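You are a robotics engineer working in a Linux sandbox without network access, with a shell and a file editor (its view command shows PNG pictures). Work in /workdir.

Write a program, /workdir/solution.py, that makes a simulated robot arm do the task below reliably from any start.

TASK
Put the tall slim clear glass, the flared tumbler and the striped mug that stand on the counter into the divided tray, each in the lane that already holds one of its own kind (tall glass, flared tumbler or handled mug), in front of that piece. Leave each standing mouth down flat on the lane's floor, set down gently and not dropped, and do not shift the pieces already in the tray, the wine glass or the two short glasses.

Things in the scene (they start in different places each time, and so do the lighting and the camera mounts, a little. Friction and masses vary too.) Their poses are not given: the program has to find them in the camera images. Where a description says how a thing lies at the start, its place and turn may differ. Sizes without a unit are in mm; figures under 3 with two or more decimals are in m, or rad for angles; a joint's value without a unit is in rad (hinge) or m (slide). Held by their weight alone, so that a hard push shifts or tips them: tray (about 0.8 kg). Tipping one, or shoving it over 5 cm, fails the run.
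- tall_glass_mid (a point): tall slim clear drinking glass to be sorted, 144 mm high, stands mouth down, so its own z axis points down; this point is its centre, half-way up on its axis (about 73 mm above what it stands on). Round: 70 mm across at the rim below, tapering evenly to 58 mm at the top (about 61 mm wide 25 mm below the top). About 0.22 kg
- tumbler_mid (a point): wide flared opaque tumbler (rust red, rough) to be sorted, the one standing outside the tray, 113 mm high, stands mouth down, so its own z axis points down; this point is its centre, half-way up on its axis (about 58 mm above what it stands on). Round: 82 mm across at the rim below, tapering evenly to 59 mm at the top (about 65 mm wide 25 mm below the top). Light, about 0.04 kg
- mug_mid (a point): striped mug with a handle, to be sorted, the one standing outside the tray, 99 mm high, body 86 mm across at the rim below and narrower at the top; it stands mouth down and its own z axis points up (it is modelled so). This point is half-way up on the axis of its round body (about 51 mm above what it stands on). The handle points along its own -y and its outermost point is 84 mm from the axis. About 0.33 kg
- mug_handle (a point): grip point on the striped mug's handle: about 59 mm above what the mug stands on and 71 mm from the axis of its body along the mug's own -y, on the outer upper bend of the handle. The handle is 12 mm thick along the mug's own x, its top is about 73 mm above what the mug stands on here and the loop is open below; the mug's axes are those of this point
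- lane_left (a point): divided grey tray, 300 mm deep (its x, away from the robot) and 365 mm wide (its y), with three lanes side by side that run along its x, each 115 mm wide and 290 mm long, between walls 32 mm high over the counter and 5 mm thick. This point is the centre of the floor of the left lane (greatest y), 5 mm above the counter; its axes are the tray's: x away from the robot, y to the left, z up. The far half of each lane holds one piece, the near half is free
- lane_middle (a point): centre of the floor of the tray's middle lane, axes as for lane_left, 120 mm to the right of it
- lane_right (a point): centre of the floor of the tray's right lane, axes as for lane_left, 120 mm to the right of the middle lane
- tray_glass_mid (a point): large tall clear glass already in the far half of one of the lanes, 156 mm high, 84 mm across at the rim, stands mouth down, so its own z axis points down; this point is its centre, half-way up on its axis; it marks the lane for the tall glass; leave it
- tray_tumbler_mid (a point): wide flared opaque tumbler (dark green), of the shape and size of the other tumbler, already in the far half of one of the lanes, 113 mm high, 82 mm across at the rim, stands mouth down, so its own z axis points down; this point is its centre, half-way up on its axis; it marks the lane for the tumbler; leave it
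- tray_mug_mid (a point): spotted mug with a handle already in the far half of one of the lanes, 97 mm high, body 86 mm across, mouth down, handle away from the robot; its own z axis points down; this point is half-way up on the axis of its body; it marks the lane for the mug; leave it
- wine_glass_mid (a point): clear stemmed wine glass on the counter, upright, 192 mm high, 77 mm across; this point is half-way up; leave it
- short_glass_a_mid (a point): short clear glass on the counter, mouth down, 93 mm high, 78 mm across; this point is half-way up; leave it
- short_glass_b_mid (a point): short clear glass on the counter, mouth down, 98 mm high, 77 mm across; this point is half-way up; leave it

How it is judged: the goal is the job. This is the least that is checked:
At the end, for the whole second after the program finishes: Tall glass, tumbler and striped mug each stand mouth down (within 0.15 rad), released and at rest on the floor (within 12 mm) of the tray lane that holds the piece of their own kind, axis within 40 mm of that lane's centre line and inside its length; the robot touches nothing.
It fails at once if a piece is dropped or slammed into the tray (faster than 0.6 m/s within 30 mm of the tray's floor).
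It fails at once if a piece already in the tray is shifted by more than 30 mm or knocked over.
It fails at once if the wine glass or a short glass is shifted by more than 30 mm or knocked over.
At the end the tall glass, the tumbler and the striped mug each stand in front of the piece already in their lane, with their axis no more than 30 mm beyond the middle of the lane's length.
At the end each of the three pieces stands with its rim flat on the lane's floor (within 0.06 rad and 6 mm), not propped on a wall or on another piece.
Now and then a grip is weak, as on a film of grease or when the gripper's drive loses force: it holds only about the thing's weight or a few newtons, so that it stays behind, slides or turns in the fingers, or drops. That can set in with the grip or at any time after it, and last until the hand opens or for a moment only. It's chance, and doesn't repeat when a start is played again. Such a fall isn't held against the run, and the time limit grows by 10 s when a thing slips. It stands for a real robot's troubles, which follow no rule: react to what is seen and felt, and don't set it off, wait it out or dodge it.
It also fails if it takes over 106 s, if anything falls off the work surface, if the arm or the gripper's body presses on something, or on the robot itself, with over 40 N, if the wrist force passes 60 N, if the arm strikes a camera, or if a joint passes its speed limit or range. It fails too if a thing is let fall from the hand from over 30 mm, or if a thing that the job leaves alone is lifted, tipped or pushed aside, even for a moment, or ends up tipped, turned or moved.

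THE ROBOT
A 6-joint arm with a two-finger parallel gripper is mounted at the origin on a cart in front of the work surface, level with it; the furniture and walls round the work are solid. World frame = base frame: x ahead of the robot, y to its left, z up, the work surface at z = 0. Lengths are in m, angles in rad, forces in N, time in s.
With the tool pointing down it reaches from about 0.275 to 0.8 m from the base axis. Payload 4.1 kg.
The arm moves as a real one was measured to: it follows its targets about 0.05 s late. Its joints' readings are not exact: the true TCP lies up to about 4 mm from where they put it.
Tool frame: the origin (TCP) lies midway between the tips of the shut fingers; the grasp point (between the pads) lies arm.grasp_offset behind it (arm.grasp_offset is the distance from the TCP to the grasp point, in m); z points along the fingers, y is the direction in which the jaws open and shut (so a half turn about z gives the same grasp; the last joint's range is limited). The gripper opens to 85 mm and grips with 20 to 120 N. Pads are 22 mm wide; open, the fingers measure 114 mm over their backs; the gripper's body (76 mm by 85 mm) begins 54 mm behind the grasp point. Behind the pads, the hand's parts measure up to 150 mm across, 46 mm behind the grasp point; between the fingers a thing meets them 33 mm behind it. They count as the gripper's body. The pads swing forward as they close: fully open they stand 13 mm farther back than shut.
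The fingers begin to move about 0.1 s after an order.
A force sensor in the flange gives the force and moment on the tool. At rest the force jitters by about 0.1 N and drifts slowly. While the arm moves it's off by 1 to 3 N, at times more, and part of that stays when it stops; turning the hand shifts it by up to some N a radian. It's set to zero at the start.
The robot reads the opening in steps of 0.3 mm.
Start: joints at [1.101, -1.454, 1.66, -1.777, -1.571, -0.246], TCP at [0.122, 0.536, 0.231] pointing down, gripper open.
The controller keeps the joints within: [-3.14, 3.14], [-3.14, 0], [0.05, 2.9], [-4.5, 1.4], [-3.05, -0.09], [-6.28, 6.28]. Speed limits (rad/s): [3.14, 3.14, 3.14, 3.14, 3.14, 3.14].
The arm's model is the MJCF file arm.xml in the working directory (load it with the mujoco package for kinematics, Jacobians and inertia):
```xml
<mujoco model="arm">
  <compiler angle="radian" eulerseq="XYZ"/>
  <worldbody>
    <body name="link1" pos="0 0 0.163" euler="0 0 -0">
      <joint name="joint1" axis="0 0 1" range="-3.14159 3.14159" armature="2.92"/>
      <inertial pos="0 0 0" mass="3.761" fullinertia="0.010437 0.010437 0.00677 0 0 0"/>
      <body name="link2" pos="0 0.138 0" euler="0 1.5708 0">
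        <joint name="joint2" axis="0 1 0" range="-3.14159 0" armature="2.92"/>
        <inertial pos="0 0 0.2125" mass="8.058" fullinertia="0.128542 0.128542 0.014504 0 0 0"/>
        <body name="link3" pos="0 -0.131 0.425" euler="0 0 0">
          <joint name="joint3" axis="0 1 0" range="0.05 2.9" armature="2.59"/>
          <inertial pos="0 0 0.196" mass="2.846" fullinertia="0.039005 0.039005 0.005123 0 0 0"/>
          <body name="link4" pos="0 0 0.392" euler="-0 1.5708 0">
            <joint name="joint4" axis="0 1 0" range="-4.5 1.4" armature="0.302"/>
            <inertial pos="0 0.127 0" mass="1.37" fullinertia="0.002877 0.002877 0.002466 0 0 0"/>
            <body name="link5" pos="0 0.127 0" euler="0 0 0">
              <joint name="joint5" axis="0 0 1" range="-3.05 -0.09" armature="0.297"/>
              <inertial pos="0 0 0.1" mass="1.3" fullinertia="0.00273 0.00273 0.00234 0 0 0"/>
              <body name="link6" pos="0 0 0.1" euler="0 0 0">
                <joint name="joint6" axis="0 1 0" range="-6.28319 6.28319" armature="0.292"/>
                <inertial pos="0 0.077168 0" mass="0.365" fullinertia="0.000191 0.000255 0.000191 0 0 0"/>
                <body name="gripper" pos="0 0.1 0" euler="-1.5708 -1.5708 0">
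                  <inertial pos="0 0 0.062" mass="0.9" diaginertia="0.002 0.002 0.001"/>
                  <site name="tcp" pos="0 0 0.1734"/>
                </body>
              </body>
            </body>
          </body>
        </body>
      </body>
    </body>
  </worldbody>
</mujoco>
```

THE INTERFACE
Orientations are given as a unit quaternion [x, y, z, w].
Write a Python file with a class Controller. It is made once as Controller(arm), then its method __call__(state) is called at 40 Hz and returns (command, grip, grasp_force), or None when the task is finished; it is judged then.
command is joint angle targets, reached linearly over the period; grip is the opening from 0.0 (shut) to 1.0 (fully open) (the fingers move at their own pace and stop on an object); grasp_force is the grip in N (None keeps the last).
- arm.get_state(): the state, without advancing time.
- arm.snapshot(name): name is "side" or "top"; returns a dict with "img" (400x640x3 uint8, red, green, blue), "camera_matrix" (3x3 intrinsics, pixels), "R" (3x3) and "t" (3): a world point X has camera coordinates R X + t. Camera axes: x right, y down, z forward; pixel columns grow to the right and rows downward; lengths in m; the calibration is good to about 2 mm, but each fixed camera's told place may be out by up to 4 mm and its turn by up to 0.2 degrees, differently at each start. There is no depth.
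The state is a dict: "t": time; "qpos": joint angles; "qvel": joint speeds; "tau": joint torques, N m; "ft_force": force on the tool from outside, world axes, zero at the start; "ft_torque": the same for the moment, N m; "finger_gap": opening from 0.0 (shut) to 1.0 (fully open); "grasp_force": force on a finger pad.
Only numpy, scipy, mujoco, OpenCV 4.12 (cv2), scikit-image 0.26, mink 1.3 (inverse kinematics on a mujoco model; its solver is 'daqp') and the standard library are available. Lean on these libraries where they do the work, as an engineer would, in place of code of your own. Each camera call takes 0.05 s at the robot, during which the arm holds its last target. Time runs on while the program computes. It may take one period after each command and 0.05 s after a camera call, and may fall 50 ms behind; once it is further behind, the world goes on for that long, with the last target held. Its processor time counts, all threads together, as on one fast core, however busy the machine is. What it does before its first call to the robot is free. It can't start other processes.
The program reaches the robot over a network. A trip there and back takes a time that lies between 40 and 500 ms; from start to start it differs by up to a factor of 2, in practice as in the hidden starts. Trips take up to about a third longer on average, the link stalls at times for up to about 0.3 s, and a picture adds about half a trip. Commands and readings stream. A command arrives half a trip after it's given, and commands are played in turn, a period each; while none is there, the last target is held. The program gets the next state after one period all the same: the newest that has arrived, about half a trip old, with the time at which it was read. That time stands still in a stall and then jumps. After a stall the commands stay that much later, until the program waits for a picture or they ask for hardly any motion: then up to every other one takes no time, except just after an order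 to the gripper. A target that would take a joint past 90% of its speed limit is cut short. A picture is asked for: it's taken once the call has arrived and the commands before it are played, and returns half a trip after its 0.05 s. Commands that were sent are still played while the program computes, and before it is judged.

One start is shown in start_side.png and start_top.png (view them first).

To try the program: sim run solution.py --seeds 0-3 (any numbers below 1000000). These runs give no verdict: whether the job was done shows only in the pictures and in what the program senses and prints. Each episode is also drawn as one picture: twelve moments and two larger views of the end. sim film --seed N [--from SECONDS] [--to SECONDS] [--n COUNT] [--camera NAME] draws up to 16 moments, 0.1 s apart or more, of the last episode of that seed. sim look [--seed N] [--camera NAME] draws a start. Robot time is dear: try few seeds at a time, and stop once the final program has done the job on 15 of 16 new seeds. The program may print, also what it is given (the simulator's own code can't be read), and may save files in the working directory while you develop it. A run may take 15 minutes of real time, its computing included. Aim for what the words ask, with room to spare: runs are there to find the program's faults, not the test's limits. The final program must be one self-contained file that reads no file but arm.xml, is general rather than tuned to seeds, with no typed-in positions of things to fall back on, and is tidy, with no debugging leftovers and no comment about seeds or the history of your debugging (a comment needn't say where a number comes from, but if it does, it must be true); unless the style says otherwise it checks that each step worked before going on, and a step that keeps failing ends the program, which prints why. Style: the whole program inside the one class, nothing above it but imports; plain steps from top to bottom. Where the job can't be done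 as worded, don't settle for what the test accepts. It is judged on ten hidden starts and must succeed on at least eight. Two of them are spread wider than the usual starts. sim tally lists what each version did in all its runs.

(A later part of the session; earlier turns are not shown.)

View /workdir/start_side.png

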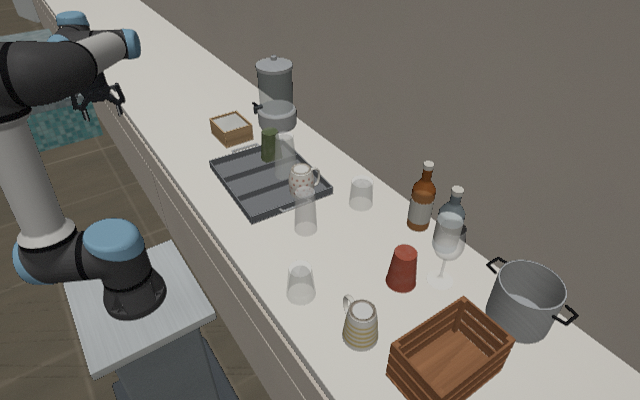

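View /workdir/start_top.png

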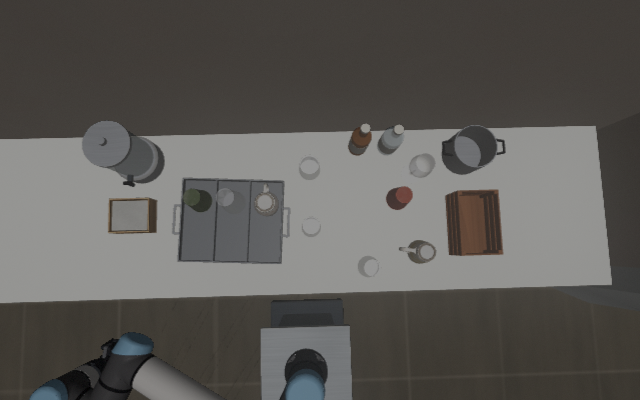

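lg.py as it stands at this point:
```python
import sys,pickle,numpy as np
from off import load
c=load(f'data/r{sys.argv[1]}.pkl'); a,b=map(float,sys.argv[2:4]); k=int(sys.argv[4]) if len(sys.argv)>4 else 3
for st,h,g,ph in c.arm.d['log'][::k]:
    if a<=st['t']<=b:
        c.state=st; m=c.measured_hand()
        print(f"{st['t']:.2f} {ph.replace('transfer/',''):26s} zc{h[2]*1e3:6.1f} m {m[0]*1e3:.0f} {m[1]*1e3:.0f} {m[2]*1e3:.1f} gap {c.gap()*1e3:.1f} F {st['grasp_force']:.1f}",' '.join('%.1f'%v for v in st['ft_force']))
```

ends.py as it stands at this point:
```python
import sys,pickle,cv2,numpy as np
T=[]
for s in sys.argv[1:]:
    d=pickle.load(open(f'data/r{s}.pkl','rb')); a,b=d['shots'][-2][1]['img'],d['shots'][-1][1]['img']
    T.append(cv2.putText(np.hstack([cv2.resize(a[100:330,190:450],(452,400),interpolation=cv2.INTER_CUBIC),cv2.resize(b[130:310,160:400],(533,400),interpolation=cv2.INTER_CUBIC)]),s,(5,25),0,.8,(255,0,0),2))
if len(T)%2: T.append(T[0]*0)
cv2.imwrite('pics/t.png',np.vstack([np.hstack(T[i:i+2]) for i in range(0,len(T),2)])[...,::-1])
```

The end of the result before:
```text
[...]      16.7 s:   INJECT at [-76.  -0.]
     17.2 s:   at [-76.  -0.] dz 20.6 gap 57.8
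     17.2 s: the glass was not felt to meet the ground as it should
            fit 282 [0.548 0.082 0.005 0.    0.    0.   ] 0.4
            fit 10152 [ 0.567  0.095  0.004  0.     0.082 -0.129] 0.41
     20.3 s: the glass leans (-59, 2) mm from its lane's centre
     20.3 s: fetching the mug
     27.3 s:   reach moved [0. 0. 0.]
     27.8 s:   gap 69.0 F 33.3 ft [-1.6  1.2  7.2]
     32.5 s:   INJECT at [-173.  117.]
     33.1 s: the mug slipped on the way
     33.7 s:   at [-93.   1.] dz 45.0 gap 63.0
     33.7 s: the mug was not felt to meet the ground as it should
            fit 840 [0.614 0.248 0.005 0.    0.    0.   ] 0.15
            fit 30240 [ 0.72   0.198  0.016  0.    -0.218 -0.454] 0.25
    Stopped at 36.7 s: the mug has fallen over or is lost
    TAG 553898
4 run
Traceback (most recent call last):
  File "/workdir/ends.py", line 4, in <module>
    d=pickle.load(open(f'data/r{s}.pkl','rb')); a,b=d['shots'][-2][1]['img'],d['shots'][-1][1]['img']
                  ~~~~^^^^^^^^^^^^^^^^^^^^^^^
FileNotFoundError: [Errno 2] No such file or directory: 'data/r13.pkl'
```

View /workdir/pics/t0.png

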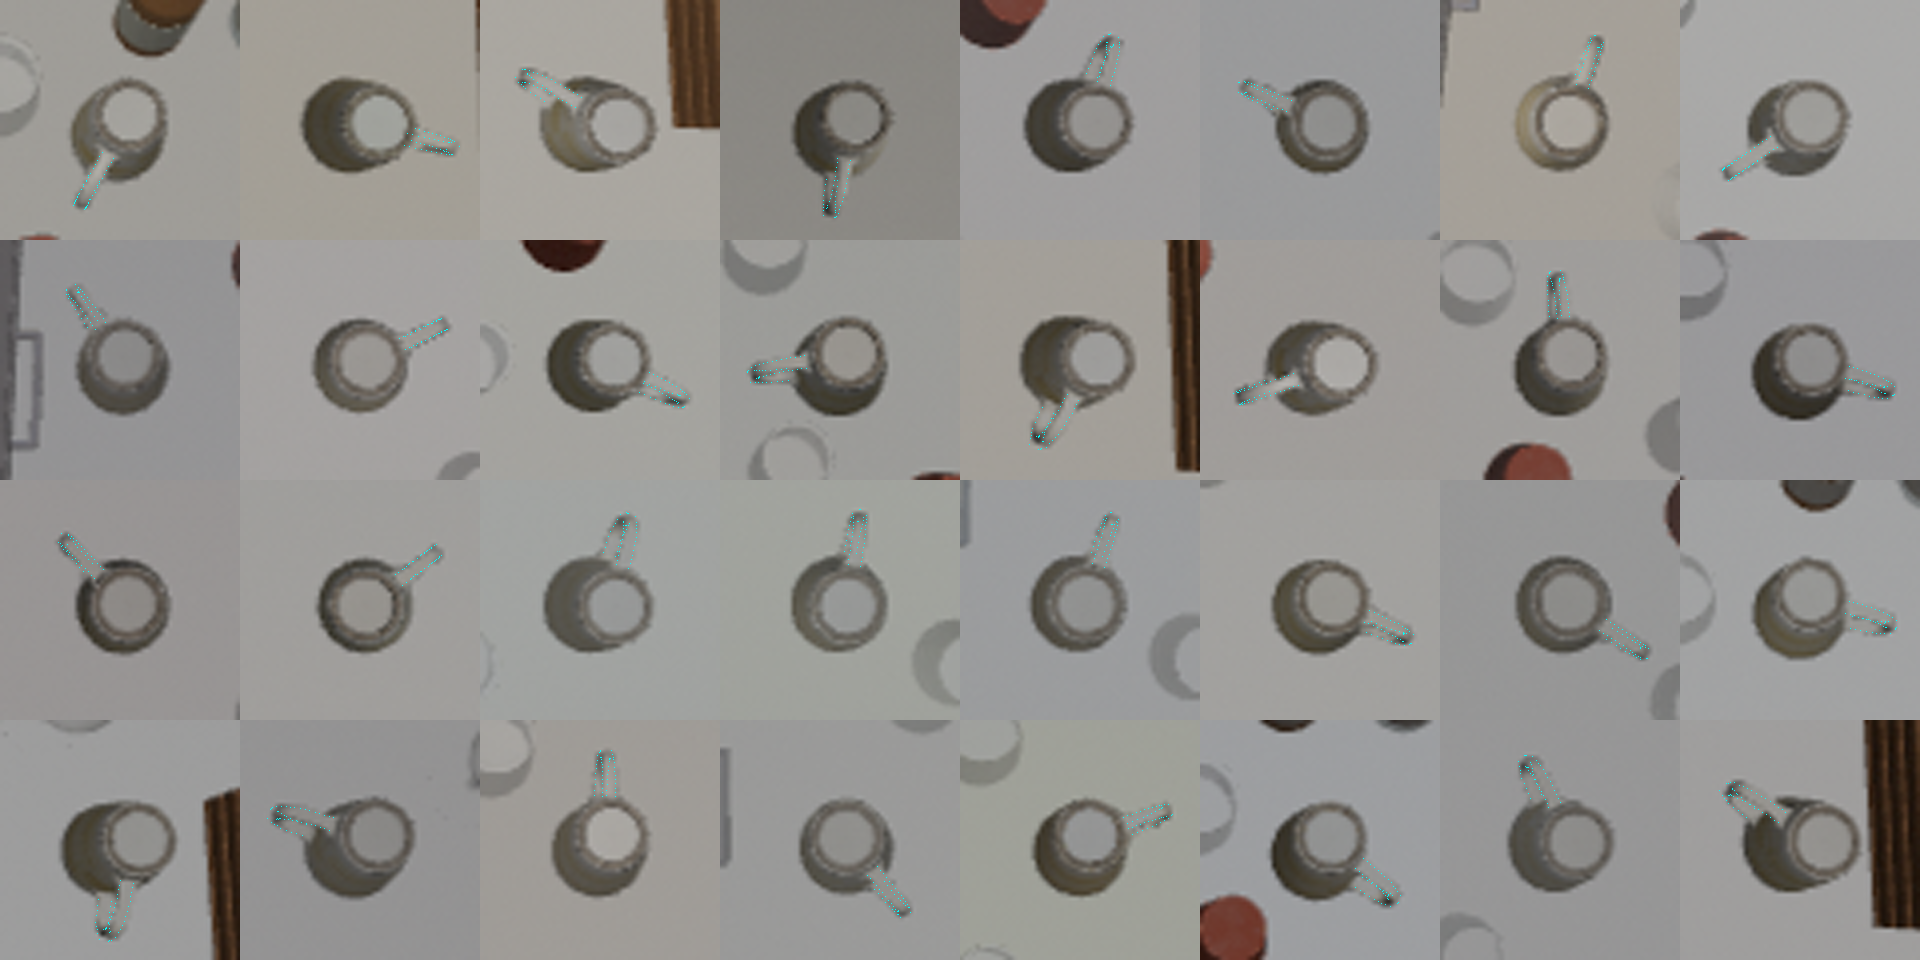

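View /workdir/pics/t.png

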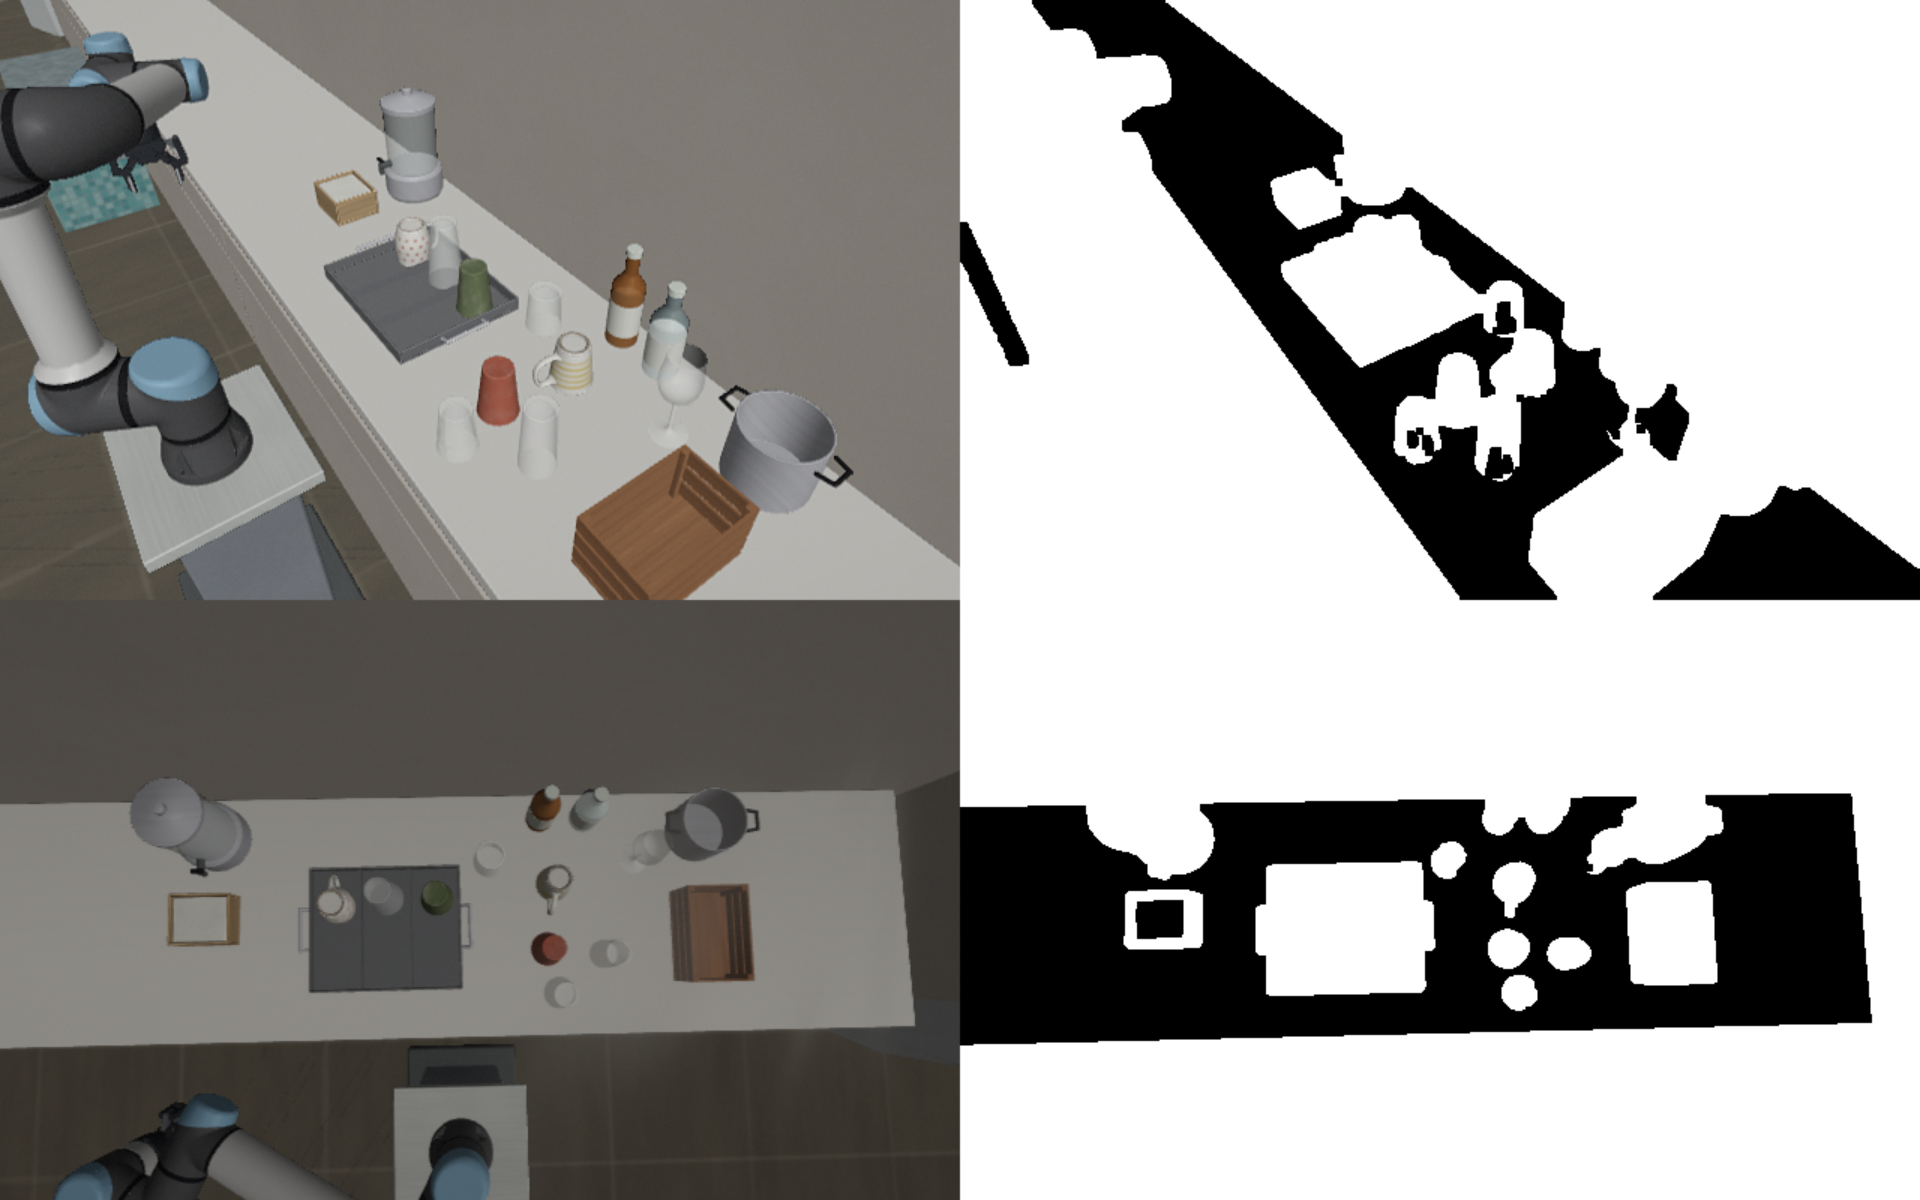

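```bash
cd /workdir; grep drawn last.txt; python - <<'E'
import cv2,re,numpy as np
fs=re.findall(r'picture: (\S+)',open('last.txt').read())
T=[]
for f in fs:
    a=cv2.imread(f)[675:]; T.append(np.hstack([cv2.resize(a[140:320,130:350],(480,393),interpolation=cv2.INTER_CUBIC),cv2.resize(a[80:310,720:1000],(480,393),interpolation=cv2.INTER_CUBIC)]))
cv2.imwrite('pics/t.png',np.vstack([np.hstack(T[:2]),np.hstack(T[2:])]))
E
python lg.py 14 32.6 33.9 2; python lg.py 14 16.8 17.6 2; sim film --seed 12 --from 28.8 --to 44 --n 16; sim film --seed 11 --from 46.4 --to 50.4 --n 12
```

View /workdir/pics/t.png

View /workdir/pics/part_2_12.png

```text
seed 11 drawn, picture: /workdir/pics/film_51_11.png
seed 12 drawn, picture: /workdir/pics/film_51_12.png
seed 13 drawn, picture: /workdir/pics/film_51_13.png
seed 14 drawn, picture: /workdir/pics/film_51_14.png
32.62 carry/carry/move           zc 131.0 m 429 194 130.8 gap 69.0 F 34.5 -0.4 0.5 -3.3
32.66 carry/carry/move           zc 131.0 m 436 196 130.8 gap 69.0 F 34.5 -0.5 0.8 -3.4
32.71 carry/carry/move           zc 131.0 m 442 199 130.7 gap 69.0 F 34.5 -0.3 0.6 -3.6
32.76 carry/carry/move           zc 131.0 m 449 202 130.7 gap 69.0 F 34.5 -1.1 1.7 -3.9
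32.81 carry/carry/move           zc 131.0 m 456 205 130.8 gap 73.4 F 0.0 -1.3 -0.1 -0.6
32.86 carry/carry/move           zc 131.0 m 463 207 130.9 gap 73.9 F 0.0 -1.1 1.1 -1.0
32.90 carry/carry/move           zc 131.0 m 470 209 131.0 gap 72.5 F 0.0 0.3 0.8 -0.4
32.97 carry/carry/move           zc 131.0 m 481 210 131.1 gap 63.8 F 28.3 -4.2 -1.9 27.6
33.01 carry/carry/move           zc 131.0 m 489 211 131.8 gap 63.2 F 30.6 -1.9 -3.9 10.2
33.05 carry/carry/move           zc 131.0 m 497 211 131.7 gap 63.0 F 31.8 -0.9 1.3 2.6
33.12 carry/carry/move           zc 131.0 m 508 211 130.9 gap 63.0 F 34.6 0.7 -0.2 -0.1
33.16 set_down/set_down/settle   zc 131.0 m 514 211 130.9 gap 63.0 F 33.4 1.2 0.6 -4.0
33.21 set_down/set_down/settle   zc 131.0 m 519 211 130.7 gap 63.0 F 33.4 1.3 0.6 -3.6
33.26 set_down/set_down/settle   zc 131.0 m 522 210 130.6 gap 63.0 F 33.4 1.0 0.7 -3.6
33.31 set_down/set_down/settle   zc 131.0 m 524 210 130.6 gap 63.0 F 33.4 0.7 0.3 -3.6
33.35 set_down/set_down/feel_forward zc 130.3 m 524 210 130.6 gap 63.0 F 33.4 -0.3 0.8 -4.1
33.41 set_down/set_down/feel_forward zc 129.6 m 524 210 130.6 gap 63.0 F 33.4 -0.6 0.7 -3.7
33.46 set_down/set_down/feel_forward zc 129.0 m 524 210 130.6 gap 63.0 F 33.4 -0.6 0.7 -3.8
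33.51 set_down/set_down/feel_forward zc 128.3 m 524 210 130.6 gap 63.0 F 33.4 -0.4 0.8 -3.4
33.56 set_down/set_down/feel_forward zc 127.6 m 524 210 130.2 gap 63.0 F 33.4 -0.6 0.7 -3.6
33.62 set_down/set_down/feel_forward zc 126.9 m 524 210 129.5 gap 63.0 F 33.4 -0.2 0.7 -3.4
33.67 set_down/set_down/feel_forward zc 129.0 m 524 210 129.0 gap 63.0 F 34.4 1.6 0.4 1.8
33.71 let_go/wait_for_fingers    zc 129.0 m 524 210 128.7 gap 63.0 F 34.9 2.9 0.7 4.9
33.75 let_go/wait_for_fingers    zc 129.0 m 525 210 128.5 gap 63.0 F 35.4 4.1 0.5 7.1
33.80 let_go/wait_for_fingers    zc 129.0 m 525 210 128.2 gap 63.0 F 36.1 5.4 -0.1 10.9
33.86 let_go/wait_for_fingers    zc 129.0 m 525 210 128.6 gap 63.0 F 34.0 0.6 -0.1 -0.0
16.82 set_down/set_down/feel_forward zc 147.8 m 550 90 150.5 gap 61.0 F 32.0 -0.4 0.5 -2.2
16.86 set_down/set_down/feel_forward zc 147.2 m 550 90 150.0 gap 61.0 F 32.0 -0.2 0.4 -2.4
16.91 set_down/set_down/feel_forward zc 146.5 m 550 90 149.3 gap 61.0 F 32.0 -0.0 -0.0 -2.2
16.96 set_down/set_down/feel_forward zc 145.8 m 550 90 148.6 gap 62.4 F 5.6 0.0 0.7 -1.7
17.02 set_down/set_down/feel_forward zc 145.1 m 550 90 148.0 gap 66.2 F 0.0 -0.2 0.9 0.2
17.07 set_down/set_down/feel_forward zc 144.4 m 550 90 147.4 gap 66.2 F 0.0 0.1 -2.6 1.3
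17.11 set_down/set_down/feel_forward zc 143.9 m 550 90 146.9 gap 61.6 F 1.4 0.9 -6.4 1.3
17.16 let_go/wait_for_fingers    zc 146.6 m 551 90 146.7 gap 57.8 F 29.5 -0.8 0.4 13.6
17.21 let_go/wait_for_fingers    zc 146.6 m 551 90 146.6 gap 57.8 F 29.9 -0.7 -0.6 18.6
17.25 let_go/wait_for_fingers    zc 146.6 m 551 90 146.4 gap 57.8 F 30.3 -1.0 -0.6 23.7
17.29 let_go/wait_for_fingers    zc 146.6 m 551 90 146.3 gap 57.8 F 30.6 -1.4 -0.5 27.3
17.36 let_go/wait_for_fingers    zc 146.6 m 551 90 147.2 gap 57.5 F 31.8 -0.5 1.2 0.9
17.42 let_go/wait_for_fingers    zc 146.6 m 550 90 147.1 gap 57.5 F 32.2 -0.2 0.2 3.8
17.46 let_go/wait_for_fingers    zc 146.6 m 550 90 146.8 gap 62.1 F 0.0 -0.1 0.6 0.3
17.52 let_go/wait_for_fingers    zc 146.6 m 550 90 146.6 gap 70.3 F 0.0 0.1 0.7 0.2
17.55 let_go/wait_for_fingers    zc 146.6 m 550 90 146.6 gap 74.7 F 0.0 0.1 0.4 -0.0
17.59 let_go/wait_for_fingers    zc 146.6 m 550 90 146.6 gap 80.2 F 0.2 -0.3 0.4 -0.1
picture: /workdir/pics/part_2_12.png
picture: /workdir/pics/part_3_11.png
```

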